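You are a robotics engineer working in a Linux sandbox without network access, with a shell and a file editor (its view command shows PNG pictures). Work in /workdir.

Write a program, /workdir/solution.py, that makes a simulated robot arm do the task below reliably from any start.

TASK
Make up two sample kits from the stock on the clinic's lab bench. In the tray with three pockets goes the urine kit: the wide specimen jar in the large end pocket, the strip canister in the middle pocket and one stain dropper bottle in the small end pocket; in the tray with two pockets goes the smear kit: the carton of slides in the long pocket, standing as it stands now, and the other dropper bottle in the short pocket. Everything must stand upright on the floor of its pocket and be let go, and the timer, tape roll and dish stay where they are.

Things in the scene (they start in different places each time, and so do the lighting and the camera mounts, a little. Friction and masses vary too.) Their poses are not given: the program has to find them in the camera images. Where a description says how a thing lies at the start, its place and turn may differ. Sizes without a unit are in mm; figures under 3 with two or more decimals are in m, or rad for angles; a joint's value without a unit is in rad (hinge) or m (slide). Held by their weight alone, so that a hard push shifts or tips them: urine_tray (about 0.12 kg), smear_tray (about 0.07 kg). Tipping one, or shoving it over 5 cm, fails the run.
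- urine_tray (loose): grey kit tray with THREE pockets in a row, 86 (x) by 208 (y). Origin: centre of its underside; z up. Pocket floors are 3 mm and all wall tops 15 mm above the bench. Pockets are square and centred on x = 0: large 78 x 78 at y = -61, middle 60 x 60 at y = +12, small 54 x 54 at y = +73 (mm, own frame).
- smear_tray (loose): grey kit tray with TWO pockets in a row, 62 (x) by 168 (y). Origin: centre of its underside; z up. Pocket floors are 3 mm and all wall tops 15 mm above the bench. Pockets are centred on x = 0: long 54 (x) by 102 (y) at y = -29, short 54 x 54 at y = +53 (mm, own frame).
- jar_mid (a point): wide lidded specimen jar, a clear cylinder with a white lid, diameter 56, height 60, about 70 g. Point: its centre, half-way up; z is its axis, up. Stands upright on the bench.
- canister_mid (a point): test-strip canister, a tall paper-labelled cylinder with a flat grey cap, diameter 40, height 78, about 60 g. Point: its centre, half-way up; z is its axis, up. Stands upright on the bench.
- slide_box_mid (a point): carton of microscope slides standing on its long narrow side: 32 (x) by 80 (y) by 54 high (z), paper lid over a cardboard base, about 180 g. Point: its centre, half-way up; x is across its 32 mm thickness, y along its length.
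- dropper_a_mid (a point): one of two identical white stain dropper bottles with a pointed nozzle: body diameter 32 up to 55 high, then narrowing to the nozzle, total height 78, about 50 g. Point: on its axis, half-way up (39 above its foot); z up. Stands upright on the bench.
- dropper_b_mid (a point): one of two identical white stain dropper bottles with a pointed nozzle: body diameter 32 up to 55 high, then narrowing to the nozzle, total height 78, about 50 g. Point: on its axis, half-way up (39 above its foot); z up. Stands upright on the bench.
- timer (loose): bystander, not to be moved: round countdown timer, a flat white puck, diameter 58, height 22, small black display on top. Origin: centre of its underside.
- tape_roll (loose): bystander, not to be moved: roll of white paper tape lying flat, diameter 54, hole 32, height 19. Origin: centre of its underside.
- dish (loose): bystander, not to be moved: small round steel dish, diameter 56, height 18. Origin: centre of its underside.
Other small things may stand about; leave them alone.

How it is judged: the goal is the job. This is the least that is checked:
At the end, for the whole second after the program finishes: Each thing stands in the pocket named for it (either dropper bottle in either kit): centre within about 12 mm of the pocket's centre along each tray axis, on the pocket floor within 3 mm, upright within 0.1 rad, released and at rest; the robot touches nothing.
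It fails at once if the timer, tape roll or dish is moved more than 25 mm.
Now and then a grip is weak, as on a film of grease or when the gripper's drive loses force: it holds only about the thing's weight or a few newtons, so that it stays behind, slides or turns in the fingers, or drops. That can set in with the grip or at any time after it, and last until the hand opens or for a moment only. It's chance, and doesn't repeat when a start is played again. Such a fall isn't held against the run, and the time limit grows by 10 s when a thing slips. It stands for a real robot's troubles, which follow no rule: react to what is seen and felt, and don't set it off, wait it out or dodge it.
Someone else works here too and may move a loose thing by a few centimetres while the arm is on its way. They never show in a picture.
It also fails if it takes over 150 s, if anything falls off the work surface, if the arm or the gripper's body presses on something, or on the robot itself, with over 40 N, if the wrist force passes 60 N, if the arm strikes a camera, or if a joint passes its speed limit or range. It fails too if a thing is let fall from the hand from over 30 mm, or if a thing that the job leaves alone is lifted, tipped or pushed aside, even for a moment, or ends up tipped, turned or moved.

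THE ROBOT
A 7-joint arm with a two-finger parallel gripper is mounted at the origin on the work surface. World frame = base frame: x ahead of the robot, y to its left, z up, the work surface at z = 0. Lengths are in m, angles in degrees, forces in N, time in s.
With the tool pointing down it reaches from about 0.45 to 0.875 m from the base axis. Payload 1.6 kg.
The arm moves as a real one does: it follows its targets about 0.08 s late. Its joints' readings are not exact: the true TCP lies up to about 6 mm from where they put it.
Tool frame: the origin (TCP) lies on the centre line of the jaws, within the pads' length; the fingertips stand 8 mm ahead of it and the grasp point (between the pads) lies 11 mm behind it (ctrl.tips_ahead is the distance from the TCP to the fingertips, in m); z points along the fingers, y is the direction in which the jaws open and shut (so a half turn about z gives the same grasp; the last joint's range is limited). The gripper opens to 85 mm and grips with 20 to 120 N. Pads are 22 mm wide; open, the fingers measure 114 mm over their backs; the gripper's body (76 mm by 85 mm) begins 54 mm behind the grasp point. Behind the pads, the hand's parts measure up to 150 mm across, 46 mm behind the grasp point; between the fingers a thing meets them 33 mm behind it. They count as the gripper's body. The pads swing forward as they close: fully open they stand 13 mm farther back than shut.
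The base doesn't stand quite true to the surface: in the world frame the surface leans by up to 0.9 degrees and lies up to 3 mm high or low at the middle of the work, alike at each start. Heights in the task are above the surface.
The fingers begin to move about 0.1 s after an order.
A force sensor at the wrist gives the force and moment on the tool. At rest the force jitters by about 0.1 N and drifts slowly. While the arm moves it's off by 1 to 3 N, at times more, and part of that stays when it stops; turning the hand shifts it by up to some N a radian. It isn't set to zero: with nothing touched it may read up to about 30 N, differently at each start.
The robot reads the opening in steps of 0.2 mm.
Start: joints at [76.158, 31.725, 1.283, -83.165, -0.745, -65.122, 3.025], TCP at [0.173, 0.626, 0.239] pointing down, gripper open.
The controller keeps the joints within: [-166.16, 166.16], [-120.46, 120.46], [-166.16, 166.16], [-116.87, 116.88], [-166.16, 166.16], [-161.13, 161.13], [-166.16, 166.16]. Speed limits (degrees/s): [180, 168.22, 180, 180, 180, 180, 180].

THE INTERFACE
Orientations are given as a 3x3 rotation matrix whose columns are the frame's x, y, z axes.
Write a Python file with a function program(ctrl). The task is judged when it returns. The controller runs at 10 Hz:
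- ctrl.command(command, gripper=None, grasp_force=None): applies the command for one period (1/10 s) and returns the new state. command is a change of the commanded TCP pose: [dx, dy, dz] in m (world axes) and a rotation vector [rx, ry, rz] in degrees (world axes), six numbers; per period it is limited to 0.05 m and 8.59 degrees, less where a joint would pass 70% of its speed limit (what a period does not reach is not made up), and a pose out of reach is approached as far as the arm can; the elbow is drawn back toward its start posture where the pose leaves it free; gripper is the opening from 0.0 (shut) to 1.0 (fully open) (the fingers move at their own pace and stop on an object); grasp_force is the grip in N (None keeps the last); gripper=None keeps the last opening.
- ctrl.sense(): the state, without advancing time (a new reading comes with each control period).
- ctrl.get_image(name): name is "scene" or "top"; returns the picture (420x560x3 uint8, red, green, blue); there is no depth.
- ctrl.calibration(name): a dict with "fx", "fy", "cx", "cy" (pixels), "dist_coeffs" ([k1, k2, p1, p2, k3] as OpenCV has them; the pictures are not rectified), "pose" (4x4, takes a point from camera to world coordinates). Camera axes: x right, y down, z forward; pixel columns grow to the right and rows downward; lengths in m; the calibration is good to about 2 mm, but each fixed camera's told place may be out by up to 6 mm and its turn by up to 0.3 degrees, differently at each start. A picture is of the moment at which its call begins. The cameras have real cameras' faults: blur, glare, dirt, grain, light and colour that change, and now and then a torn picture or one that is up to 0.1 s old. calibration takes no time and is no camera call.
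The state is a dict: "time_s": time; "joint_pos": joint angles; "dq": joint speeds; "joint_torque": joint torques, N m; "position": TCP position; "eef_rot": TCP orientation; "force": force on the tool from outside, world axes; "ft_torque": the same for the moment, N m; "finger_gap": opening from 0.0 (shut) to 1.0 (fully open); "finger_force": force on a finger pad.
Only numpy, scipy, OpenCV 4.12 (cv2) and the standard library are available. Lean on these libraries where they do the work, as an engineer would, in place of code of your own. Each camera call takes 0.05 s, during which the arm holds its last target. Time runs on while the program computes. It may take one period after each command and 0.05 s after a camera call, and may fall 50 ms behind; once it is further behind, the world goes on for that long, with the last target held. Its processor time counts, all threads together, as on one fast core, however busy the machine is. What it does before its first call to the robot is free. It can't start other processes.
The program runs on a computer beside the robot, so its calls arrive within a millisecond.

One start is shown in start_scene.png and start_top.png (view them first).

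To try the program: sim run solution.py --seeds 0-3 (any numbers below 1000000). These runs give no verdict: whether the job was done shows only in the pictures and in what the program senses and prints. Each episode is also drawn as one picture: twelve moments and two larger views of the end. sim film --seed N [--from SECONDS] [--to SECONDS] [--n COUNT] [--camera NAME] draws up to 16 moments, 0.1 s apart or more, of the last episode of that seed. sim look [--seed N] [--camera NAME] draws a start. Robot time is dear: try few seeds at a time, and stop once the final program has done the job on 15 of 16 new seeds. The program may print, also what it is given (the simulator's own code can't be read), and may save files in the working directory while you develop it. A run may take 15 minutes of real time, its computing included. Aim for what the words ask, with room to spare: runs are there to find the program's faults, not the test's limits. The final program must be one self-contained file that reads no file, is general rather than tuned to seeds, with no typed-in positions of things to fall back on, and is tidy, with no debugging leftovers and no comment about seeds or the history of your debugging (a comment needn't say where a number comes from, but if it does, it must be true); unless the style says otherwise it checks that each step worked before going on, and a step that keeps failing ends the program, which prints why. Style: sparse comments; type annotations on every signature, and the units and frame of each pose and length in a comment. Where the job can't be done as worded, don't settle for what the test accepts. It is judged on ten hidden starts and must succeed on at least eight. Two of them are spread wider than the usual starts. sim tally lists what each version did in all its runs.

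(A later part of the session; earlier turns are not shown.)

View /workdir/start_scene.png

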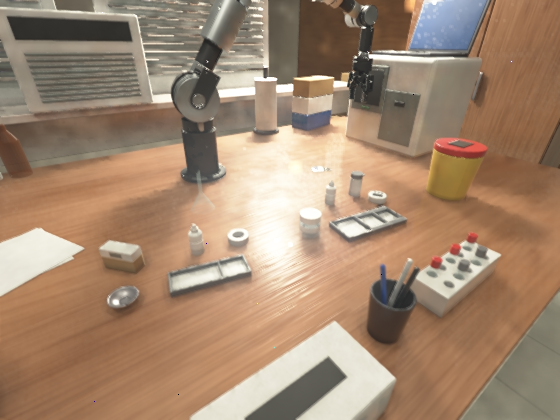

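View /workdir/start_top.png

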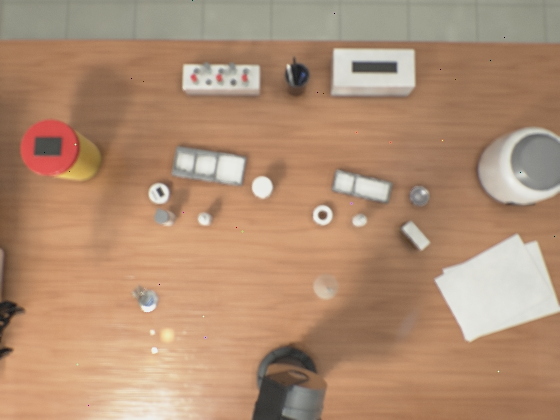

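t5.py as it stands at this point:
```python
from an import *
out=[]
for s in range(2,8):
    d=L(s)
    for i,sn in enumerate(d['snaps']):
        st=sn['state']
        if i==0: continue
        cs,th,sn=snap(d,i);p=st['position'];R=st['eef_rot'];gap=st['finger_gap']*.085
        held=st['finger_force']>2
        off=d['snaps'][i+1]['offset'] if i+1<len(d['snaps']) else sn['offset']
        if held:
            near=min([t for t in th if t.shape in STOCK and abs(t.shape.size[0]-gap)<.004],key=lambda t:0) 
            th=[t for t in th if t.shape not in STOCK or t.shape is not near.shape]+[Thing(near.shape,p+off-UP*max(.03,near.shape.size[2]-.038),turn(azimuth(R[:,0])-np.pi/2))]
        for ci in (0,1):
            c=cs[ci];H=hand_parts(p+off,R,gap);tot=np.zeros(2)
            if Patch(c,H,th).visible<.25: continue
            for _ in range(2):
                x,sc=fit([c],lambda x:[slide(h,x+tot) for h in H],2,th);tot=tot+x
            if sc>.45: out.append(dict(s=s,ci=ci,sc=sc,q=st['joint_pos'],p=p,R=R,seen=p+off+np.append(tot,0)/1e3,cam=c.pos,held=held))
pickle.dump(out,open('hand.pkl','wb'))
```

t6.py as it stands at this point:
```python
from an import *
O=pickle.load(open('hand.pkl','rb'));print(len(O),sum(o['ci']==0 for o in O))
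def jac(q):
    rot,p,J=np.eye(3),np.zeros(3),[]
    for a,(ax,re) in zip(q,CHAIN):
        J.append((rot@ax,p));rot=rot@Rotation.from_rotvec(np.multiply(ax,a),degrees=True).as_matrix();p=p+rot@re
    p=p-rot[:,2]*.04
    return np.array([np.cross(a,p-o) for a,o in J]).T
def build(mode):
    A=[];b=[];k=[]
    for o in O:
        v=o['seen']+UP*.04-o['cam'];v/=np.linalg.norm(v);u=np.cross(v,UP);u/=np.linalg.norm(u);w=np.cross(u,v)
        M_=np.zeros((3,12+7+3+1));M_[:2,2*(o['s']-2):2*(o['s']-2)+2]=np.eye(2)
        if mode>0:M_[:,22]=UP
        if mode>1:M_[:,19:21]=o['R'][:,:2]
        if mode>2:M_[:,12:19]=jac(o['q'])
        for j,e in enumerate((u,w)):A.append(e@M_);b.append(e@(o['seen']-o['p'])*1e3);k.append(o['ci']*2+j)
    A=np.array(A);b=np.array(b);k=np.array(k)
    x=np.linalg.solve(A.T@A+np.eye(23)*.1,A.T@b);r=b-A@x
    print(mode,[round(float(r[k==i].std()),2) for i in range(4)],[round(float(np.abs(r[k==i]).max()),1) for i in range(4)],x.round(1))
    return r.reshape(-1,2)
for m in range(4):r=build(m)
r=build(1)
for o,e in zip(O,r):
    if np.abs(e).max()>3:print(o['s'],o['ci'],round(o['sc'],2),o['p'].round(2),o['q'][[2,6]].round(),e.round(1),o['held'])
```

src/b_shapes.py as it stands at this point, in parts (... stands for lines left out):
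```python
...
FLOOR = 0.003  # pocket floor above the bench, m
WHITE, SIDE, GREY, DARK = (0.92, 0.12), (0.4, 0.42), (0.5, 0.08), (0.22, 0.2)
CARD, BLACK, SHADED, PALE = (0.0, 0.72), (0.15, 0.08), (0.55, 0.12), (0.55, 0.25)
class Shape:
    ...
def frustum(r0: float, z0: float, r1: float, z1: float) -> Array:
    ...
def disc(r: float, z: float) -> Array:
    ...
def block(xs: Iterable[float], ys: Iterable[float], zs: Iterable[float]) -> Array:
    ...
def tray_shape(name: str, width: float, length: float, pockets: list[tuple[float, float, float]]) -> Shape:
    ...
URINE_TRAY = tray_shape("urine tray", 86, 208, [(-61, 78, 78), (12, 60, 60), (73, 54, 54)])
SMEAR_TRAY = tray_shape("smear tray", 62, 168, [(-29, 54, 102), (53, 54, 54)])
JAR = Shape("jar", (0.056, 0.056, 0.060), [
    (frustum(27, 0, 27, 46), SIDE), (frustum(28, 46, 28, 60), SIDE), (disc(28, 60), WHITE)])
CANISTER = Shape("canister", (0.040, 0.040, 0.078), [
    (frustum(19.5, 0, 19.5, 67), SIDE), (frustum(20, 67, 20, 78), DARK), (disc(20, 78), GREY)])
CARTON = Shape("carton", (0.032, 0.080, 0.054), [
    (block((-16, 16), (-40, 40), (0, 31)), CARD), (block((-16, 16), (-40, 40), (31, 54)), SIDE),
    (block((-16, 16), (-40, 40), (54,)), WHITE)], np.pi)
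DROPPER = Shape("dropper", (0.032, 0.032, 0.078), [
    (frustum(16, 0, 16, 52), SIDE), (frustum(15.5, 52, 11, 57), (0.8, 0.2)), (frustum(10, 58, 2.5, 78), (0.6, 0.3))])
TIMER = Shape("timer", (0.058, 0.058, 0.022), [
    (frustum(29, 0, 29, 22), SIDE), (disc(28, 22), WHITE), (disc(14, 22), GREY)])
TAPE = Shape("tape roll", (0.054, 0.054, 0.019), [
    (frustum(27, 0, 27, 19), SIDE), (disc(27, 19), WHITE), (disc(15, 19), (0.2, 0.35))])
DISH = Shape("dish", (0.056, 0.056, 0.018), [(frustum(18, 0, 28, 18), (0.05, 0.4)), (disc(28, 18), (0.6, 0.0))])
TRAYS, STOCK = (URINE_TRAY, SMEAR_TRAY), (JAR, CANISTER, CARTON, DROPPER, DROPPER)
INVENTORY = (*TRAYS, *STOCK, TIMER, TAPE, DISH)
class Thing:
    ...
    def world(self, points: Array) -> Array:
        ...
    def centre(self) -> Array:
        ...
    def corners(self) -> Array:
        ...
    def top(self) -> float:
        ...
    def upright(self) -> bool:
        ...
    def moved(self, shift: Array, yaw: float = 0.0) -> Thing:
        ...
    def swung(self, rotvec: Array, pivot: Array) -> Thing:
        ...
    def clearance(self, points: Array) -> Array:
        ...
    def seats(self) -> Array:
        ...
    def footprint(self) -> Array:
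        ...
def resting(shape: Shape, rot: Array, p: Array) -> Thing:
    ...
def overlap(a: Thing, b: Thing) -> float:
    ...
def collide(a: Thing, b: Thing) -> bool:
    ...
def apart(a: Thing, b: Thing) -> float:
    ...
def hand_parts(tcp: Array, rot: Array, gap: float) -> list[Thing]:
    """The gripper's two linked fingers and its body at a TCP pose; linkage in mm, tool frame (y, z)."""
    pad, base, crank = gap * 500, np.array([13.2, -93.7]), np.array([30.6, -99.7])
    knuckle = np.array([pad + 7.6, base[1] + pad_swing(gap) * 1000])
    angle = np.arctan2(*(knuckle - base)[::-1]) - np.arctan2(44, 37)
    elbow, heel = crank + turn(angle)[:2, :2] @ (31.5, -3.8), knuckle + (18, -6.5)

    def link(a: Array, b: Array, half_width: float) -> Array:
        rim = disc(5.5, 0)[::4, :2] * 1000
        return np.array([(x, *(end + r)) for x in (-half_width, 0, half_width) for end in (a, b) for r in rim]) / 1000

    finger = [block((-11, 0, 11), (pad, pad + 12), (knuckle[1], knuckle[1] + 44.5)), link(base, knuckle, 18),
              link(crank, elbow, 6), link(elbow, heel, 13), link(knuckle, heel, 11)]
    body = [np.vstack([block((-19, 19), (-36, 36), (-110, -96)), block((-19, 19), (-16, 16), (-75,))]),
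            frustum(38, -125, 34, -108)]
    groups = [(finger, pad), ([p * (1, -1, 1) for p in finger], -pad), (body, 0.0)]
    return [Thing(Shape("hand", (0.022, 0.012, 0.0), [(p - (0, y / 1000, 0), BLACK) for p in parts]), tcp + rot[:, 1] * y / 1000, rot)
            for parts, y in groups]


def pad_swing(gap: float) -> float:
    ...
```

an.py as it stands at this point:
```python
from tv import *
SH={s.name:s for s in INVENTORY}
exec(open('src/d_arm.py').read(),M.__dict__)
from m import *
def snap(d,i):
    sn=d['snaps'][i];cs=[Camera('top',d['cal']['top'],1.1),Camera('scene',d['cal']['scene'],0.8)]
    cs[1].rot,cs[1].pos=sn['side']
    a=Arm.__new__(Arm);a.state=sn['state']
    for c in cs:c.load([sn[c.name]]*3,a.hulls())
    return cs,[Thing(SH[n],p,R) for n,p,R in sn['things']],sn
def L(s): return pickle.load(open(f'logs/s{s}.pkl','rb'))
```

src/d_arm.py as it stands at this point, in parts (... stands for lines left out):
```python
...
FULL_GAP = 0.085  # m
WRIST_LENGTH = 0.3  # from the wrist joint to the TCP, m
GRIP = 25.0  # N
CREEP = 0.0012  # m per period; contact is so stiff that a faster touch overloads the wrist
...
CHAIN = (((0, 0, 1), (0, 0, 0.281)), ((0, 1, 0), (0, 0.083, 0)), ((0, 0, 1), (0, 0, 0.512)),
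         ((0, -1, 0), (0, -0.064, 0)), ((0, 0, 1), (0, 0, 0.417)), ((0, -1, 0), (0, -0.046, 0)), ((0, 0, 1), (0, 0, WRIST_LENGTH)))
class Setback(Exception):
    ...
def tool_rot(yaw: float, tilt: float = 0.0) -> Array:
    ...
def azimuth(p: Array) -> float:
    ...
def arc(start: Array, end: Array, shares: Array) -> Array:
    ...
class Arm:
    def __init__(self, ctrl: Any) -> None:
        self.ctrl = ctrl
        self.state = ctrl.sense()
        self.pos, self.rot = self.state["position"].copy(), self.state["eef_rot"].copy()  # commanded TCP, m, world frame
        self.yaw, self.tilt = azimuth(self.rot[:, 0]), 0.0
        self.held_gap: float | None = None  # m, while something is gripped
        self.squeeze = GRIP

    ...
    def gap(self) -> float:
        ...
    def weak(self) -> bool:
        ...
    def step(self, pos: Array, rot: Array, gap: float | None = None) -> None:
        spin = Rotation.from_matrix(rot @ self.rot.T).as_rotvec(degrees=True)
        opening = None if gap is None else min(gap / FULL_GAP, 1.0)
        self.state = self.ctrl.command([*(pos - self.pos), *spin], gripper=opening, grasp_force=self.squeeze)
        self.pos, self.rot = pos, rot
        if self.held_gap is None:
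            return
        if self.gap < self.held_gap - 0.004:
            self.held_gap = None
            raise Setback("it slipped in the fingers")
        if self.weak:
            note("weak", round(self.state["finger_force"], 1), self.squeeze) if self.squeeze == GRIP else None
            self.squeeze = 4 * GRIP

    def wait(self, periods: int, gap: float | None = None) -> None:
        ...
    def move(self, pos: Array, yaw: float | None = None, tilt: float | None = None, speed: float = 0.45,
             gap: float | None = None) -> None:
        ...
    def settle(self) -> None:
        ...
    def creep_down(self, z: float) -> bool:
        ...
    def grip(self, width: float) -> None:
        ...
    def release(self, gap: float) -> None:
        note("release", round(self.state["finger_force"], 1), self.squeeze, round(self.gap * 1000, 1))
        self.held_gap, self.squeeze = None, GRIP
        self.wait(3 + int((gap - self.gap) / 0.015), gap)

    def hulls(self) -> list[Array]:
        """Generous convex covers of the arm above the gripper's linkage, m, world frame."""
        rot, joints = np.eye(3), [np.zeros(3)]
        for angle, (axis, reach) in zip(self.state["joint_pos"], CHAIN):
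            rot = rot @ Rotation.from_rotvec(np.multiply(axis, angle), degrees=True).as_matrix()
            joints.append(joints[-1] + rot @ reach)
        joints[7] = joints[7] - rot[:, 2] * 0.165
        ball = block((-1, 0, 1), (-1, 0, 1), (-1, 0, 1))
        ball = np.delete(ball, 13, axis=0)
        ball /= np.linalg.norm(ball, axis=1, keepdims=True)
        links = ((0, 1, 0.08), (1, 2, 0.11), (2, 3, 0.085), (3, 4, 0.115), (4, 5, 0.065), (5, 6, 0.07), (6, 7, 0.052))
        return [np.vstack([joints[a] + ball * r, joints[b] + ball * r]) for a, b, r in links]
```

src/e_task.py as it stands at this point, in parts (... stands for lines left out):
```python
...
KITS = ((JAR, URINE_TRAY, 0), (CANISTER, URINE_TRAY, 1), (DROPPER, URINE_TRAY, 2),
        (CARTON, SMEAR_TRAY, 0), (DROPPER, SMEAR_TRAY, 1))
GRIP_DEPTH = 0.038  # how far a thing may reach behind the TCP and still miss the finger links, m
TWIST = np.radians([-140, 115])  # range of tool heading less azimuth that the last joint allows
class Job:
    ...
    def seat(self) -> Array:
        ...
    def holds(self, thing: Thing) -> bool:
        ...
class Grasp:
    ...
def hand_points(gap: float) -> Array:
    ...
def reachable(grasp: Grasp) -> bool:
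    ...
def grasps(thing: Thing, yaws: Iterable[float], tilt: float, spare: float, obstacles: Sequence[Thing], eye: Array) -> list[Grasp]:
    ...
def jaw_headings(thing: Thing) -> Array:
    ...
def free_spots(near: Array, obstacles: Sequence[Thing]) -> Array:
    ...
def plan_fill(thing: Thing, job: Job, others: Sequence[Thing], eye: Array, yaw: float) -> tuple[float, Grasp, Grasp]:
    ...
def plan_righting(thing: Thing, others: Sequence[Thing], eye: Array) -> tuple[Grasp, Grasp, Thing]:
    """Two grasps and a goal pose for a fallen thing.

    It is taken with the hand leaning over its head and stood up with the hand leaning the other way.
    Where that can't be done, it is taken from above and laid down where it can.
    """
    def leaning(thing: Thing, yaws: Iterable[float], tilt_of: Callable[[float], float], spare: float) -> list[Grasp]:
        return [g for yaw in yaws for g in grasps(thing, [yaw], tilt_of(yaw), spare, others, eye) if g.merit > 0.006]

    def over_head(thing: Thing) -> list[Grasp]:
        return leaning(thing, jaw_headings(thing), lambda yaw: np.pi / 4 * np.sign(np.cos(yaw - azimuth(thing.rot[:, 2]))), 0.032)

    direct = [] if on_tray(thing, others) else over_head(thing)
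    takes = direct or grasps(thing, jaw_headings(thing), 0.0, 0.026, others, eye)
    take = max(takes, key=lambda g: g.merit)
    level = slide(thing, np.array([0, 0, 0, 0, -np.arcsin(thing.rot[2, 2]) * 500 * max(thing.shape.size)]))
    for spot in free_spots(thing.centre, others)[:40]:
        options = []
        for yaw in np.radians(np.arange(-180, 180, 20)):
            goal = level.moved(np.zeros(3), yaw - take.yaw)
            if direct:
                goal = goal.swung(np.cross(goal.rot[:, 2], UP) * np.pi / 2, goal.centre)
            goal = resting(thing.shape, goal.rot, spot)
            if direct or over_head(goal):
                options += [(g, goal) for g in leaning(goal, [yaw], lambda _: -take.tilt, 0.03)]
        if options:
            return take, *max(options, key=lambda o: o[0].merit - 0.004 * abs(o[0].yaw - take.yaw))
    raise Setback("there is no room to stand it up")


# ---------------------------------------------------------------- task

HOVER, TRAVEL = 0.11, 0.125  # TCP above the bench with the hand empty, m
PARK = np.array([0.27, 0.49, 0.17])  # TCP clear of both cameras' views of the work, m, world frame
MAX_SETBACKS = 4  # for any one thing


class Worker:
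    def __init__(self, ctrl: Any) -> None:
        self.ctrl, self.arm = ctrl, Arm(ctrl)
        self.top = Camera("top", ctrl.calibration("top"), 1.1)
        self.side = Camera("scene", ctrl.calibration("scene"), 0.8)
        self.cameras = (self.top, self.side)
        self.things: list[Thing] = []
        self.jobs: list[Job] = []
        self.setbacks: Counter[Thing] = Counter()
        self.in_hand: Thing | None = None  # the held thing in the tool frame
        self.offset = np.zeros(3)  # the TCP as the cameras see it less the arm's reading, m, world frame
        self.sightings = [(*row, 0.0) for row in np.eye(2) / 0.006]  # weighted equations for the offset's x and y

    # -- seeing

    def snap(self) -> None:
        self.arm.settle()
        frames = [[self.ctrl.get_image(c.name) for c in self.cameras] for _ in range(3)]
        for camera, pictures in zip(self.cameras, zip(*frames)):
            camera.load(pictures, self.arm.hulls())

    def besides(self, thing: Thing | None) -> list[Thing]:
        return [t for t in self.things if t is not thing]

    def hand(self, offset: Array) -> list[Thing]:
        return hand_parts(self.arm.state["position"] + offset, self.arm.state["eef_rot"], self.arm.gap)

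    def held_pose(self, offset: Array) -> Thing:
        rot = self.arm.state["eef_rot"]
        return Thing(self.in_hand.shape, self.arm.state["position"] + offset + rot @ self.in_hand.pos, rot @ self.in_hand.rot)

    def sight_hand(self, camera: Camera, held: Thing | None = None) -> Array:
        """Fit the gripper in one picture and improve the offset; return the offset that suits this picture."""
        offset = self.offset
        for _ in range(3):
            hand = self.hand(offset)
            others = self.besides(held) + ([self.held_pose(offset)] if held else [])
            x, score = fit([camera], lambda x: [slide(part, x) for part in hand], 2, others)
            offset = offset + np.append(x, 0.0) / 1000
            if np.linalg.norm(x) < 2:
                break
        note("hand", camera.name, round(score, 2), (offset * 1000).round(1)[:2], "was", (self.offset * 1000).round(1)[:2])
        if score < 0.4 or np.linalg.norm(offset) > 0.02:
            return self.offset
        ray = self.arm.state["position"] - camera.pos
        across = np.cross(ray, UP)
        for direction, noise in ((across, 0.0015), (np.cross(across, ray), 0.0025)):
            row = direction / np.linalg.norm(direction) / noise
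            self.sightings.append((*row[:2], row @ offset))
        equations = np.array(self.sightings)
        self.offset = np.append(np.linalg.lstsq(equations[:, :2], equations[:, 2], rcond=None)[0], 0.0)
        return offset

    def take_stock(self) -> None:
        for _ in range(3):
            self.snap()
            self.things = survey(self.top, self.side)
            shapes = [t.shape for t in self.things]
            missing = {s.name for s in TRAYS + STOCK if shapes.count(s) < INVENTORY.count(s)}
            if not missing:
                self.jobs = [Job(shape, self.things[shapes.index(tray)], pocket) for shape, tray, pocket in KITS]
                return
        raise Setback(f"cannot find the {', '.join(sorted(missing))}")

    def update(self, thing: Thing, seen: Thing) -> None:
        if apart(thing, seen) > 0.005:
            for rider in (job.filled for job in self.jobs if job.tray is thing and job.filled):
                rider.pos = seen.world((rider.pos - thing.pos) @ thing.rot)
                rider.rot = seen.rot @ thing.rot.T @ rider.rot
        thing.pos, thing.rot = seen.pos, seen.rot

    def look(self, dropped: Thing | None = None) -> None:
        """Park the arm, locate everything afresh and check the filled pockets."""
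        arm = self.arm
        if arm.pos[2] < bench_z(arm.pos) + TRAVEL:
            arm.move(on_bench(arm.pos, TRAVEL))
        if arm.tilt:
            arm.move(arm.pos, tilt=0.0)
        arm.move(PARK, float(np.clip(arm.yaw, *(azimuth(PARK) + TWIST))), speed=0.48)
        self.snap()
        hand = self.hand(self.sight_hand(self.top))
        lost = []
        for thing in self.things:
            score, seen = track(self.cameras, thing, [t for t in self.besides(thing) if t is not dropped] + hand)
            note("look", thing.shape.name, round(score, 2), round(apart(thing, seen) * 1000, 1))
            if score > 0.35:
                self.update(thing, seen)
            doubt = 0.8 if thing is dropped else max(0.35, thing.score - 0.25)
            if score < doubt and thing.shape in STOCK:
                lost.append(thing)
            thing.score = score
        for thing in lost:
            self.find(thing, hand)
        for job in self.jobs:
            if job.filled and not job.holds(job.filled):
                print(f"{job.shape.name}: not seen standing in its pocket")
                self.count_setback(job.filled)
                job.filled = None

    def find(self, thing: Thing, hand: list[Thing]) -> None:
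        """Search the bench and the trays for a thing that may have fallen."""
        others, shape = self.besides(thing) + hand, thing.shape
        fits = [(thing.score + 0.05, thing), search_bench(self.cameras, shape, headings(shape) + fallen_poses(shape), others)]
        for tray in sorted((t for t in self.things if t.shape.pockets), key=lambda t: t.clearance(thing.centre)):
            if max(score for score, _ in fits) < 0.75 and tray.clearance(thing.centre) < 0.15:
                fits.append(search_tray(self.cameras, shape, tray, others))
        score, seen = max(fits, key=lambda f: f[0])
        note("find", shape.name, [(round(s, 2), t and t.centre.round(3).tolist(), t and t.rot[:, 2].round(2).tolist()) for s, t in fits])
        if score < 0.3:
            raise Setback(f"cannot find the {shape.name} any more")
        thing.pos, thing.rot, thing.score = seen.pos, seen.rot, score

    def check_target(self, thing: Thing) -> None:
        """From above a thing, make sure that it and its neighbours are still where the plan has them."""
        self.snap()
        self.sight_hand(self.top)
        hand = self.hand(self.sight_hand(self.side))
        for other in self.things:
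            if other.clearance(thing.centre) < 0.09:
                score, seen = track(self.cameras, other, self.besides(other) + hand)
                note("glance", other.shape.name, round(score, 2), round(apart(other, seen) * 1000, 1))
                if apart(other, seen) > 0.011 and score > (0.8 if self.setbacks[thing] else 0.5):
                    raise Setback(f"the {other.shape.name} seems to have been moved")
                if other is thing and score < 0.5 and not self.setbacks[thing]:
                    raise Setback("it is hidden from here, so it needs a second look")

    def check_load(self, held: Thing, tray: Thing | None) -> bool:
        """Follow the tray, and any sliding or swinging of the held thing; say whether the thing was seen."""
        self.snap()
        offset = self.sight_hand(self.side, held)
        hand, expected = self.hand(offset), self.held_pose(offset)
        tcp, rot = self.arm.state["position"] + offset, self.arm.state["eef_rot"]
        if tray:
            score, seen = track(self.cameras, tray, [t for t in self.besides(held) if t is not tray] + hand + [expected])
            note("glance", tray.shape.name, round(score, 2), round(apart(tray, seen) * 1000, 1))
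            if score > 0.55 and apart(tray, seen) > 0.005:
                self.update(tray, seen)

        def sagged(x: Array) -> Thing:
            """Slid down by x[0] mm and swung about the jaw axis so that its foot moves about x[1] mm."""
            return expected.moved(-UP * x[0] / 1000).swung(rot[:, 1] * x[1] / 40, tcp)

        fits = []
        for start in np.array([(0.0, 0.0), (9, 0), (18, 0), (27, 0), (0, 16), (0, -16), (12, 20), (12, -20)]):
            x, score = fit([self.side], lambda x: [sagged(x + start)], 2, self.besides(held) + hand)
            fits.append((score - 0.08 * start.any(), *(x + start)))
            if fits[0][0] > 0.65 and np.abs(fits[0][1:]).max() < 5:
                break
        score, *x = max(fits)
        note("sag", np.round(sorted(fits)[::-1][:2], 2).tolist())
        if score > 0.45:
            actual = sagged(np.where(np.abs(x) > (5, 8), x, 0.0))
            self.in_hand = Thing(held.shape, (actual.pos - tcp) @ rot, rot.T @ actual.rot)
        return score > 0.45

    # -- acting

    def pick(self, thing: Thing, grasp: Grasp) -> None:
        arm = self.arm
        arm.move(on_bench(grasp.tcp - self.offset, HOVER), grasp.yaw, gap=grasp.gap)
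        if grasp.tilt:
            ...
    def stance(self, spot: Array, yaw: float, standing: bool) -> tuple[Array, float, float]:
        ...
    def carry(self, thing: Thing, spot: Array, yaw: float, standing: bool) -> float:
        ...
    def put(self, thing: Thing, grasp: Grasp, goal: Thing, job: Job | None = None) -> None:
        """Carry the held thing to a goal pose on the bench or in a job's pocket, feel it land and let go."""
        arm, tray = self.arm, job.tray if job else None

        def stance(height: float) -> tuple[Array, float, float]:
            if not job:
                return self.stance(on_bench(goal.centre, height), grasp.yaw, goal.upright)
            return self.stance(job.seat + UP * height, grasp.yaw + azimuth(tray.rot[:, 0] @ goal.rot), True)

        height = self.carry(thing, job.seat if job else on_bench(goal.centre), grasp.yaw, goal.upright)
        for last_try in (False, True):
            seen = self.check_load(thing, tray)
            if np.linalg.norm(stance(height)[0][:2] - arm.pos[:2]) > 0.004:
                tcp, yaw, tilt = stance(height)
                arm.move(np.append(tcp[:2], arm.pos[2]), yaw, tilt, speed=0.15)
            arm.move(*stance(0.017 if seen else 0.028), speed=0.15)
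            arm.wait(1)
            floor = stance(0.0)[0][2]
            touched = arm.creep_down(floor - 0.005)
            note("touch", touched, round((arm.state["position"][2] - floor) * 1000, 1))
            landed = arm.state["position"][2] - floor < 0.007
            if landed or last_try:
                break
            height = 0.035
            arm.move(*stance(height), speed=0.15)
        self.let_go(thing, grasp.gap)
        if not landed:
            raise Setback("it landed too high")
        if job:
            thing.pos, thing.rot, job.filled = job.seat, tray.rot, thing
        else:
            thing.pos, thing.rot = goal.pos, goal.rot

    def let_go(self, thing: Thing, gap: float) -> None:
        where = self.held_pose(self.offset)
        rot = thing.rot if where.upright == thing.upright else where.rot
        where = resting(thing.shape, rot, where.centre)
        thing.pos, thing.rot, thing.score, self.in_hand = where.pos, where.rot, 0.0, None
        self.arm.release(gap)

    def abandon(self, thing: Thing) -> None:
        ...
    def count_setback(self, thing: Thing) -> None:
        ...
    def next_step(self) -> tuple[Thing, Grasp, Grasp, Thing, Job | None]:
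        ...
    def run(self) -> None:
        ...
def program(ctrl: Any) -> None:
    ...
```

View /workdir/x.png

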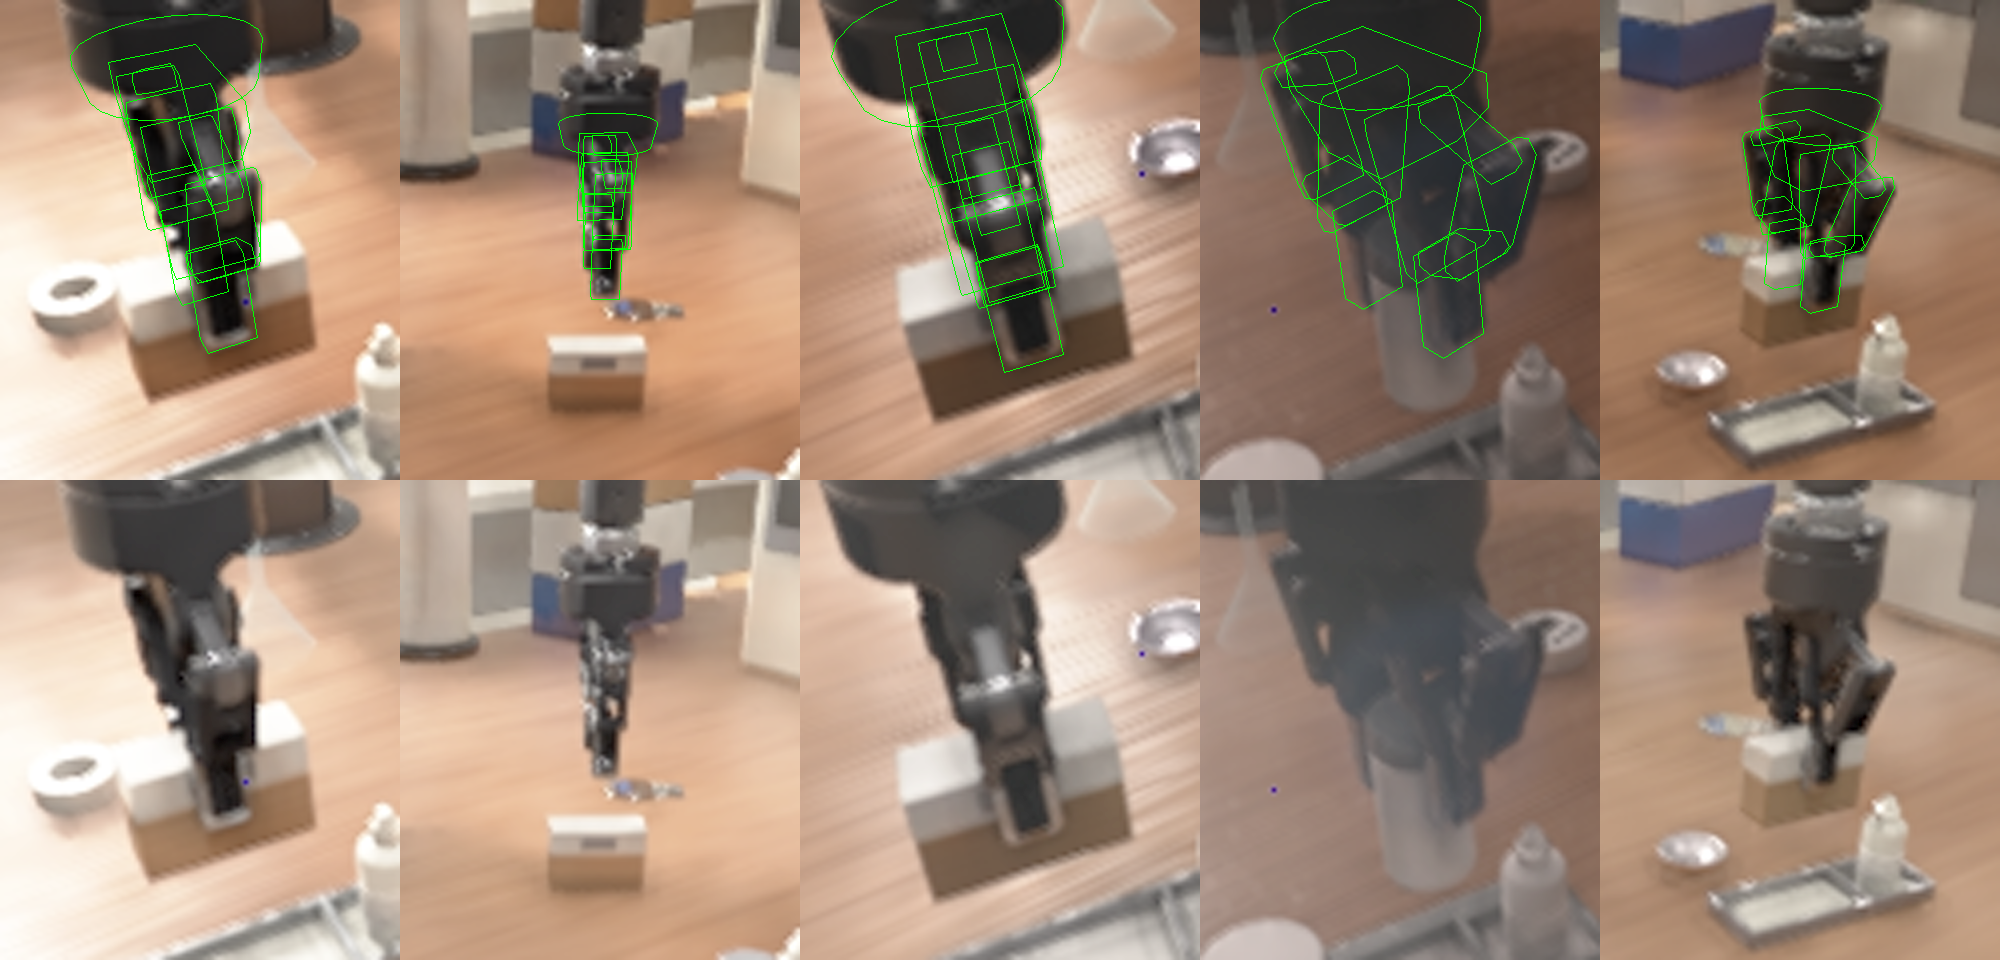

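```bash
cd /workdir; export OMP_NUM_THREADS=1 OPENBLAS_NUM_THREADS=1
python3 - <<'E'
p='src/b_shapes.py';s=open(p).read()
s=s.replace("frustum(38, -125, 34, -108)","frustum(37.5, -140, 37, -115)").replace("block((-19, 19), (-36, 36), (-110, -96))","block((-16, 16), (-36, 36), (-116, -96))").replace("block((-19, 19), (-16, 16), (-75,))","block((-16, 16), (-16, 16), (-75,))").replace("link(base, knuckle, 18)","link(base, knuckle, 17)")
open(p,'w').write(s)
p='src/d_arm.py';s=open(p).read()
s=s.replace("rot[:, 2] * 0.165","rot[:, 2] * 0.18").replace("        self.squeeze = GRIP\n","").replace("grasp_force=self.squeeze","grasp_force=GRIP").replace("self.held_gap, self.squeeze = None, GRIP","self.held_gap = None").replace(" self.squeeze,","")
a=s.index("        if self.held_gap is None:");b=s.index("    def wait(")
s=s[:a]+'''        if self.held_gap is not None and self.gap < self.held_gap - 0.004:
            self.held_gap = None
            raise Setback("it slipped in the fingers")

'''+s[b:]
open(p,'w').write(s)
p='src/e_task.py';s=open(p).read()
s=s.replace('''        self.offset = np.append(np.linalg.lstsq(equations[:, :2], equations[:, 2], rcond=None)[0], 0.0)
        return offset
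''','''        solution = least_squares(lambda x: equations[:, :2] @ x / 1000 - equations[:, 2], np.zeros(2), loss="soft_l1")
        self.offset = np.append(solution.x / 1000, 0.0)
        return self.offset + across * ((offset - self.offset) @ across) / (across @ across)
''').replace("return the offset that suits this picture.","return the offset lined up sideways with this picture.")
s=s.replace('''        for last_try in (False, True):
''','''        as_gripped = self.in_hand
        for last_try in (False, True):
''').replace('''            touched = arm.creep_down(floor - 0.005)
''','''            unslid = floor + (self.in_hand.corners @ arm.rot[2]).min() - (as_gripped.corners @ arm.rot[2]).min()
            touched = arm.creep_down(min(floor, unslid) - 0.004)
''')
open(p,'w').write(s)
E
python3 t5.py; python3 t6.py | head -4
cat > src/y_tip.py <<'E'


def _tip(self, name, where, yaw):
    """dev only: let a thing go leaning so that it falls over"""
    shape = [s for s in STOCK if s.name == name][0]
    thing = max((t for t in self.things if t.shape is shape), key=lambda t: -abs(t.pos[1]))
    job = [j for j in self.jobs if j.shape is shape][0]
    if shape is CARTON:
        hs = azimuth(thing.rot[:, 1]) + np.pi * np.arange(-1, 2)
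    _, take, _ = plan_fill(thing, job, self.besides(thing), self.side.pos, self.arm.yaw)
    self.pick(thing, take); arm = self.arm
    spot = free_spots(np.array([.58, 0, 0]), self.besides(thing))[0] if where == 'bench' else job.tray.pos + UP * .013
    arm.move(arm.pos + UP * .1)
    yaw = np.radians(yaw)
    if shape is CARTON:
        arm.move(on_bench(spot, .14), yaw)
        R = arm.rot
        for a in np.linspace(0, 1, 12): arm.step(arm.pos, Rotation.from_rotvec(R[:, 0] * a * .62).as_matrix() @ R)
        p0 = arm.pos; p1 = on_bench(spot, .030 * np.cos(.62) + .016 * np.sin(.62) + .012)
        for a in np.linspace(0, 1, 15): arm.step(p0 + (p1 - p0) * a, arm.rot)
        arm.wait(2); arm.held_gap = None; arm.wait(8, .085)
        for a in np.linspace(0, 1, 15): arm.step(p1 + (p0 - p1) * a, arm.rot)
        for a in np.linspace(1, 0, 12): arm.step(arm.pos, Rotation.from_rotvec(R[:, 0] * a * .62).as_matrix() @ R)
        self.let_go(thing, .06)
    else:
        tilt = .95 if shape is JAR else .8
        arm.move(on_bench(spot, .15), yaw); arm.move(arm.pos, tilt=tilt)
        low = (self.in_hand.corners @ arm.rot[2]).min()
        arm.move(spot + UP * (.006 - low), speed=.15); arm.wait(2)
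        self.let_go(thing, thing.shape.size[0] + .025); arm.wait(8)
    self.look(thing)
_stock = Worker.take_stock
def _ts(self):
    _stock(self); self.look(); _tip(self, *TIP)
Worker.take_stock = _ts
E
cat > tip.sh <<'E'
#!/bin/bash
# seed name where yaw
(cat src/[a-e]_*.py src/y_tip.py; echo "TIP=('$2','$3',$4)"; cat src/z_dev.py; echo "
_ns=Worker.next_step
def _n(self):
    if sum(bool(j.filled) for j in self.jobs)>=${5:-0} and all(t.upright for t in self.things): raise Setback('dev end')
    return _ns(self)
Worker.next_step=_n") > tipdev$1.py
sim run tipdev$1.py --seeds $1 > last$1.txt; grep -v -e TAG -e printed: last$1.txt | tail -14; rm tipdev$1.py
t=$(awk '/TAG/{print $2}' last$1.txt); mv logs/$t.txt logs/s$1.txt; mv logs/$t.pkl logs/s$1.pkl; grep -v -e ' look ' -e ' hand ' logs/s$1.txt | cut -c1-250; rm last$1.txt
E
chmod +x tip.sh; ./tip.sh 12 dropper bench 90 > o1.txt & ./tip.sh 14 canister bench -60 > o2.txt & ./tip.sh 15 jar bench 70 >o3.txt & wait; cat o1.txt o2.txt o3.txt
```

```text
99 35
0 [1.2, 1.21, 1.41, 1.79] [2.6, 2.4, 3.6, 4.5] [ 4.4  4.7 -1.3  1.1 -3.4  3.1 -1.1  3.4 -4.3  1.6 -3.9  2.2  0.   0.
  0.   0.   0.   0.   0.   0.   0.   0.   0. ]
1 [1.2, 1.23, 1.37, 1.8] [2.5, 2.3, 3.1, 5.0] [ 4.   5.1 -1.8  1.6 -3.7  3.5 -1.5  3.9 -4.8  2.1 -4.2  2.6  0.   0.
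seed 12: ran (62.48 s, 12.18 s of it while the program computed)
  peaks (forces smoothed over 0.04 s; joint_speed as a share of its limit): {'wrist_N': 15.64, 'joint_speed': 0.35}
    Stopped: dev end
seed 12 drawn, picture: /workdir/pics/film_45_12.png
1 run
   8.8 glance canister 0.52 2.3
   8.8 glance dropper 0.54 4.4
  16.5 release 24.8 30.9
  23.2 find dropper [(0.53, [0.532, 0.298, 0.045], [-0.08, 0.71, 0.7]), (0.81, [0.535, 0.303, 0.022], [0.0, 1.0, 0.0])]
  24.4 plan dropper [0.535 0.264 0.022] [(-90, 0, 58, 25), (-60, 0, 62, 28)] [0.572 0.247 0.022]
  28.5 glance timer 0.72 1.3
  28.6 glance dropper 0.69 2.1
  33.4 sag [[0.1, -4.88, -0.44], [0.01, -6.75, -3.34]]
  36.7 touch True -2.5
  36.7 release 27.4 30.9
  41.9 find dropper [(0.84, [0.552, 0.28, 0.022], [-0.5, 0.86, 0.0]), (0.79, [0.551, 0.281, 0.022], [-0.51, 0.86, 0.0])]
  41.9 placed []
  41.9 plan dropper [0.571 0.246 0.022] [(-60, -45, 64, 29), (-60, 45, 62, 26)] [0.553 0.281 0.006]
  44.8 glance dropper 0.74 1.6
  52.0 sag [[0.29, -1.75, 5.67], [0.22, -1.05, 12.02]]
  55.3 touch True -0.0
  55.3 release 27.0 30.9
  61.2 find dropper [(0.75, [0.553, 0.279, 0.045], [-0.0, 0.0, 1.0]), (0.7, [0.553, 0.279, 0.045], [0.0, 0.0, 1.0])]
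  61.2 placed []
seed 14: ran (47.13 s, 11.03 s of it while the program computed)
  peaks (forces smoothed over 0.04 s; joint_speed as a share of its limit): {'wrist_N': 8.31, 'joint_speed': 0.36}
    Stopped: dev end
seed 14 drawn, picture: /workdir/pics/film_46_14.png
1 run
   8.2 glance smear tray 0.88 0.9
   8.4 glance canister 0.69 4.3
  14.7 release 25.2 39.3
  24.1 find canister [(0.6, [0.547, -0.018, 0.046], [0.31, -0.65, 0.7]), (0.7, [0.55, -0.019, 0.025], [0.51, -0.86, 0.0]), (0.0, [0.703, -0.135, 0.045], [0.0, 0.0, 1.0])]
  25.0 plan canister [0.53  0.014 0.025] [(-59, 45, 72, 14), (-100, -45, 70, 26)] [ 0.539 -0.027  0.005]
  28.6 glance urine tray 0.87 1.3
  28.8 glance canister 0.63 1.0
  29.0 glance carton 0.72 1.0
  36.7 sag [[0.5, 5.03, -2.05], [0.46, 5.26, -2.29]]
  39.3 touch True -1.8
  39.3 release 28.2 38.8
  45.8 find canister [(0.81, [0.543, -0.028, 0.044], [-0.0, -0.0, 1.0]), (0.76, [0.543, -0.028, 0.044], [0.0, 0.0, 1.0])]
  45.8 placed []
seed 15: ran (46.68 s, 8.18 s of it while the program computed)
  peaks (forces smoothed over 0.04 s; joint_speed as a share of its limit): {'wrist_N': 8.26, 'joint_speed': 0.42}
    Stopped: dev end
seed 15 drawn, picture: /workdir/pics/film_47_15.png
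1 run
   7.5 glance urine tray 0.93 0.0
   7.5 glance jar 0.9 0.8
  14.3 release 26.7 55.2
  22.7 find jar [(0.52, [0.543, -0.058, 0.044], [0.18, 0.79, 0.58]), (0.77, [0.546, -0.052, 0.033], [0.38, 0.93, 0.0])]
  23.7 plan jar [ 0.534 -0.08   0.033] [(-112, -45, 85, 27), (-60, 45, 85, 28)] [ 0.532 -0.091  0.005]
  28.9 glance smear tray 0.94 1.3
  29.0 glance urine tray 0.88 1.0
  29.3 glance jar 0.79 1.3
  37.9 sag [[0.6, -2.95, 13.62], [0.54, -5.87, 1.41]]
  40.2 touch True 0.7
  40.2 release 29.8 54.7
  45.4 placed []
```

```bash
cd /workdir; sim film --seed 12 --from 16 --to 58 --n 16; grep -e look logs/s12.txt | grep dropper;  grep look logs/s15.txt | grep jar
```

View /workdir/pics/film_47_15.png

View /workdir/pics/film_45_12.png

```text
picture: /workdir/pics/part_1_12.png
   5.8 look dropper 0.74 0.0
   5.9 look dropper 0.6 0.9
  21.5 look dropper 0.48 21.4
  21.6 look dropper 0.65 0.1
  24.1 look dropper 0.8 0.0
  24.4 look dropper 0.59 0.1
  40.1 look dropper 0.79 1.3
  40.2 look dropper 0.62 0.0
  59.4 look dropper 0.7 1.5
  59.6 look dropper 0.56 0.0
   5.5 look jar 0.95 0.3
  20.3 look jar 0.47 32.6
  23.6 look jar 0.77 0.1
  45.3 look jar 0.95 2.3
```

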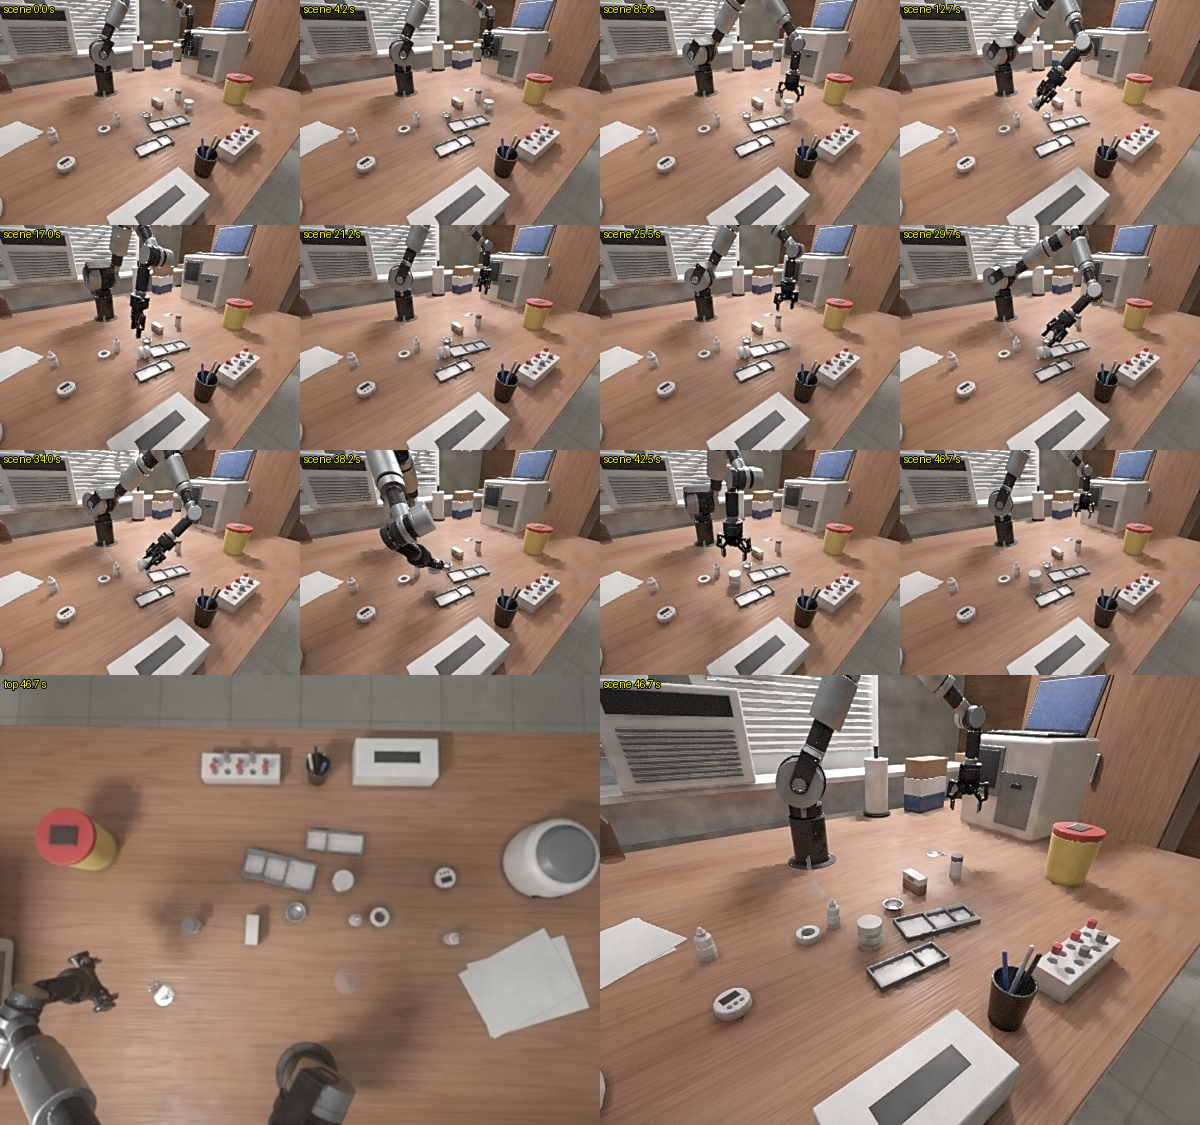

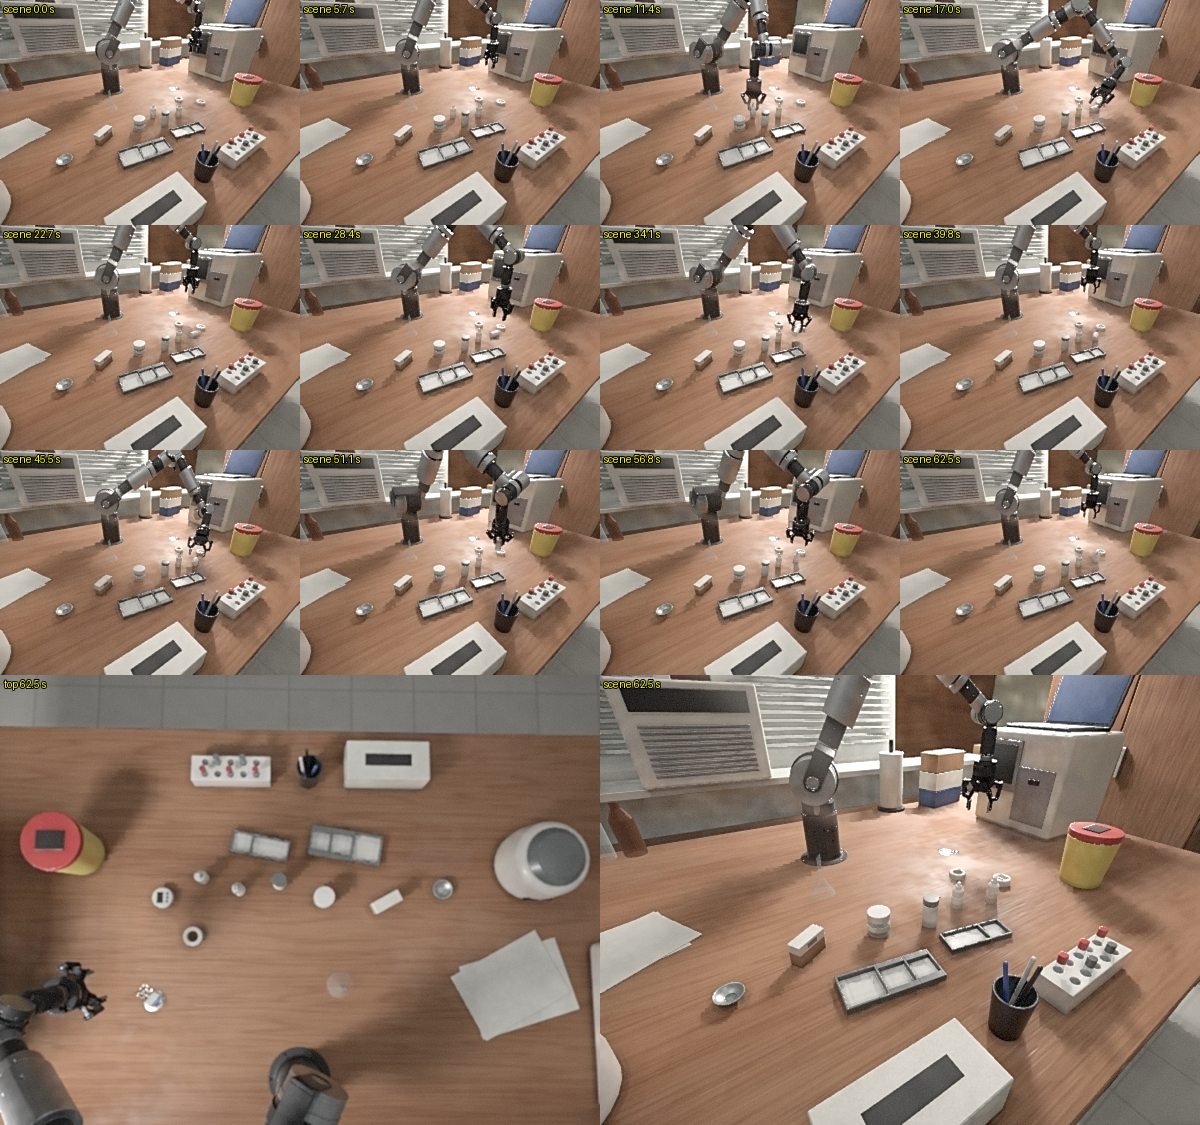

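```bash
cd /workdir; python3 - <<'E'
p='src/e_task.py';s=open(p).read()
s=s.replace('''        rot = thing.rot if where.upright == thing.upright else where.rot
        where = resting(thing.shape, rot, where.centre)
''','''        where = resting(thing.shape, turn(azimuth(where.rot[:, 0])) if where.upright else where.rot, where.centre)
''')
s=s.replace("def check_load(self, held: Thing, tray: Thing | None)","def check_load(self, held: Thing, tray: Thing)")
s=s.replace('''        if tray:
            score, seen = track(self.cameras, tray, [t for t in self.besides(held) if t is not tray] + hand + [expected])
            note("glance", tray.shape.name, round(score, 2), round(apart(tray, seen) * 1000, 1))
            if score > 0.55 and apart(tray, seen) > 0.005:
                self.update(tray, seen)
''','''        score, seen = track(self.cameras, tray, [t for t in self.besides(held) if t is not tray] + hand + [expected])
        note("glance", tray.shape.name, round(score, 2), round(apart(tray, seen) * 1000, 1))
        if score > 0.55 and apart(tray, seen) > 0.005:
            self.update(tray, seen)
''')
s=s.replace("seen = self.check_load(thing, tray)","seen = job and self.check_load(thing, job.tray)").replace("arm, tray = self.arm, job.tray if job else None","arm = self.arm").replace("azimuth(tray.rot[:, 0] @ goal.rot)","azimuth(job.tray.rot[:, 0] @ goal.rot)").replace("job.seat, tray.rot, thing","job.seat, job.tray.rot, thing")
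a=s.index("        fits = []\n        for start");b=s.index("    # -- acting")
s=s[:a]+'''        others = self.besides(held) + hand
        unmoved = Patch(self.side, [expected], others).score([expected])
        fits = []
        for start in np.array([(0.0, 0.0), (9, 0), (18, 0), (27, 0), (0, 16), (0, -16), (12, 20), (12, -20)]):
            x, score = fit([self.side], lambda x: [sagged(x + start)], 2, others)
            fits.append((score - 0.08 * start.any(), *(x + start)))
            if fits[0][0] > 0.65 and np.abs(fits[0][1:]).max() < 5:
                break
        score, *x = max(fits)
        note("sag", round(unmoved, 2), np.round(sorted(fits)[::-1][:2], 2).tolist())
        if score > max(0.45, unmoved + 0.12):
            actual = sagged(np.where((x[0] > 5, abs(x[1]) > 8), x, 0.0))
            self.in_hand = Thing(held.shape, (actual.pos - tcp) @ rot, rot.T @ actual.rot)
        return score > 0.45

'''+s[b:]
open(p,'w').write(s)
E
./tip.sh 20 dropper tray 90 > o1.txt & ./tip.sh 19 canister tray -60 > o2.txt & ./tip.sh 17 carton bench 0 >o3.txt & wait; cat o1.txt o2.txt o3.txt
```

```text
seed 20: ran (96.62 s, 18.93 s of it while the program computed)
  peaks (forces smoothed over 0.04 s; joint_speed as a share of its limit): {'wrist_N': 4.33, 'joint_speed': 0.36}; upsets: ['jar was moved 26 mm at 30.4 s']
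    dropper: the dropper seems to have been moved
    dropper: the fingers shut to 0 mm instead of 32 mm
    dropper: the fingers shut to 0 mm instead of 32 mm
    dropper: the fingers shut to 0 mm instead of 32 mm
    dropper: the fingers shut to 0 mm instead of 32 mm
    Stopped: the dropper keeps going wrong
seed 20 drawn, picture: /workdir/pics/film_48_20.png
1 run
   8.1 glance dropper 0.96 2.2
   8.1 glance dropper 0.95 3.0
  15.7 release 24.8 30.9
  26.9 find dropper [(0.39, [0.65, -0.142, 0.042], [0.0, 0.72, 0.7]), (0.52, [0.296, -0.466, 0.02], [0.62, -0.79, 0.0]), (0.45, [0.644, -0.119, 0.023], [0.53, -0.54, 0.65])]
  27.9 plan dropper [ 0.271 -0.434  0.02 ] [(-50, 0, 58, 25), (-40, 0, 62, 28)] [ 0.492 -0.177  0.02 ]
  32.5 glance dropper 0.5 13.9
  32.5 SETBACK the dropper seems to have been moved
  38.9 find dropper [(0.56, [0.296, -0.464, 0.02], [0.64, -0.77, 0.0]), (0.51, [0.296, -0.463, 0.02], [0.65, -0.76, 0.0])]
  38.9 placed []
  38.9 plan dropper [ 0.271 -0.434  0.02 ] [(-50, 0, 58, 25), (-40, 0, 62, 28)] [ 0.492 -0.177  0.02 ]
  43.6 glance dropper 0.46 6.3
  47.0 SETBACK the fingers shut to 0 mm instead of 32 mm
  47.4 release 0.0 0.0
  54.8 find dropper [(0.56, [0.295, -0.464, 0.02], [0.64, -0.77, -0.0]), (0.51, [0.295, -0.465, 0.02], [0.63, -0.78, 0.0])]
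  54.8 placed []
  54.9 plan dropper [ 0.27  -0.435  0.02 ] [(-50, 0, 58, 25), (-40, 0, 62, 28)] [ 0.492 -0.177  0.02 ]
  59.5 glance dropper 0.5 5.1
  62.9 SETBACK the fingers shut to 0 mm instead of 32 mm
  63.3 release 0.0 0.0
  70.6 find dropper [(0.56, [0.295, -0.464, 0.02], [0.65, -0.76, -0.0]), (0.51, [0.296, -0.464, 0.02], [0.65, -0.76, 0.0])]
  70.6 placed []
  70.6 plan dropper [ 0.27  -0.434  0.02 ] [(-49, 0, 58, 25), (-40, 0, 62, 28)] [ 0.492 -0.177  0.02 ]
  75.2 glance dropper 0.47 4.3
  78.6 SETBACK the fingers shut to 0 mm instead of 32 mm
  79.0 release 0.0 0.0
  86.3 find dropper [(0.56, [0.296, -0.464, 0.02], [0.65, -0.76, -0.0]), (0.51, [0.296, -0.465, 0.02], [0.64, -0.77, 0.0])]
  86.3 placed []
  86.4 plan dropper [ 0.271 -0.434  0.02 ] [(-50, 0, 58, 25), (-40, 0, 62, 28)] [ 0.492 -0.177  0.02 ]
  91.0 glance dropper 0.47 4.0
  94.4 SETBACK the fingers shut to 0 mm instead of 32 mm
  94.8 release 0.0 0.0
seed 19: ran (96.81 s, 18.71 s of it while the program computed)
  peaks (forces smoothed over 0.04 s; joint_speed as a share of its limit): {'wrist_N': 3.69, 'joint_speed': 0.39}
    canister: it is hidden from here, so it needs a second look
    canister: the fingers shut to 0 mm instead of 40 mm
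    canister: the fingers shut to 0 mm instead of 40 mm
    canister: the fingers shut to 0 mm instead of 40 mm
    canister: the fingers shut to 0 mm instead of 40 mm
    Stopped: the canister keeps going wrong
seed 19 drawn, picture: /workdir/pics/film_50_19.png
1 run
   7.9 glance smear tray 0.96 0.0
   7.9 glance dropper 0.93 0.0
   8.1 glance canister 0.92 4.8
  14.6 release 25.3 39.3
  25.4 find canister [(0.39, [0.606, -0.075, 0.045], [0.36, -0.62, 0.7]), (0.44, [0.303, -0.458, 0.024], [-0.43, 0.9, 0.0]), (0.33, [0.615, -0.085, 0.031], [0.46, -0.87, 0.16])]
  26.4 plan canister [ 0.32  -0.493  0.024] [(-65, 0, 66, 24), (-120, 0, 70, 27)] [ 0.506 -0.433  0.023]
  31.0 glance canister 0.46 6.2
  31.0 SETBACK it is hidden from here, so it needs a second look
  37.4 find canister [(0.49, [0.303, -0.458, 0.024], [-0.42, 0.91, 0.0]), (0.47, [0.303, -0.458, 0.024], [-0.42, 0.91, 0.0])]
  37.4 placed []
  37.4 plan canister [ 0.32  -0.493  0.024] [(-65, 0, 66, 24), (-120, 0, 70, 27)] [ 0.506 -0.433  0.023]
  42.1 glance canister 0.47 6.7
  45.8 SETBACK the fingers shut to 0 mm instead of 40 mm
  46.2 release 0.0 0.0
  53.6 find canister [(0.5, [0.304, -0.458, 0.024], [-0.42, 0.91, 0.0]), (0.46, [0.303, -0.458, 0.024], [-0.43, 0.9, 0.0])]
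  53.6 placed []
  53.6 plan canister [ 0.32  -0.493  0.024] [(-65, 0, 66, 24), (-120, 0, 70, 27)] [ 0.506 -0.433  0.023]
  58.2 glance canister 0.47 8.2
  61.9 SETBACK the fingers shut to 0 mm instead of 40 mm
  62.3 release 0.0 0.0
  69.9 find canister [(0.51, [0.304, -0.458, 0.024], [-0.41, 0.91, 0.0]), (0.44, [0.302, -0.458, 0.024], [-0.43, 0.9, 0.0])]
  69.9 placed []
  69.9 plan canister [ 0.32  -0.493  0.024] [(-66, 0, 66, 24), (-120, 0, 70, 27)] [ 0.506 -0.433  0.023]
  74.5 glance canister 0.48 7.2
  78.2 SETBACK the fingers shut to 0 mm instead of 40 mm
  78.6 release 0.0 0.0
  86.0 find canister [(0.5, [0.304, -0.458, 0.024], [-0.41, 0.91, 0.0]), (0.46, [0.303, -0.457, 0.024], [-0.43, 0.9, 0.0])]
  86.0 placed []
  86.0 plan canister [ 0.32  -0.494  0.024] [(-66, 0, 66, 24), (-120, 0, 70, 27)] [ 0.506 -0.433  0.023]
  90.7 glance canister 0.48 8.5
  94.5 SETBACK the fingers shut to 0 mm instead of 40 mm
  94.9 release 0.0 0.0
seed 17: ran (24.34 s, 4.44 s of it while the program computed)
  peaks (forces smoothed over 0.04 s; joint_speed as a share of its limit): {'wrist_N': 4.04, 'joint_speed': 0.27}
    Stopped: dev end
seed 17 drawn, picture: /workdir/pics/film_49_17.png
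1 run
   8.9 glance carton 0.96 1.4
  19.1 release 0.0 84.9
```

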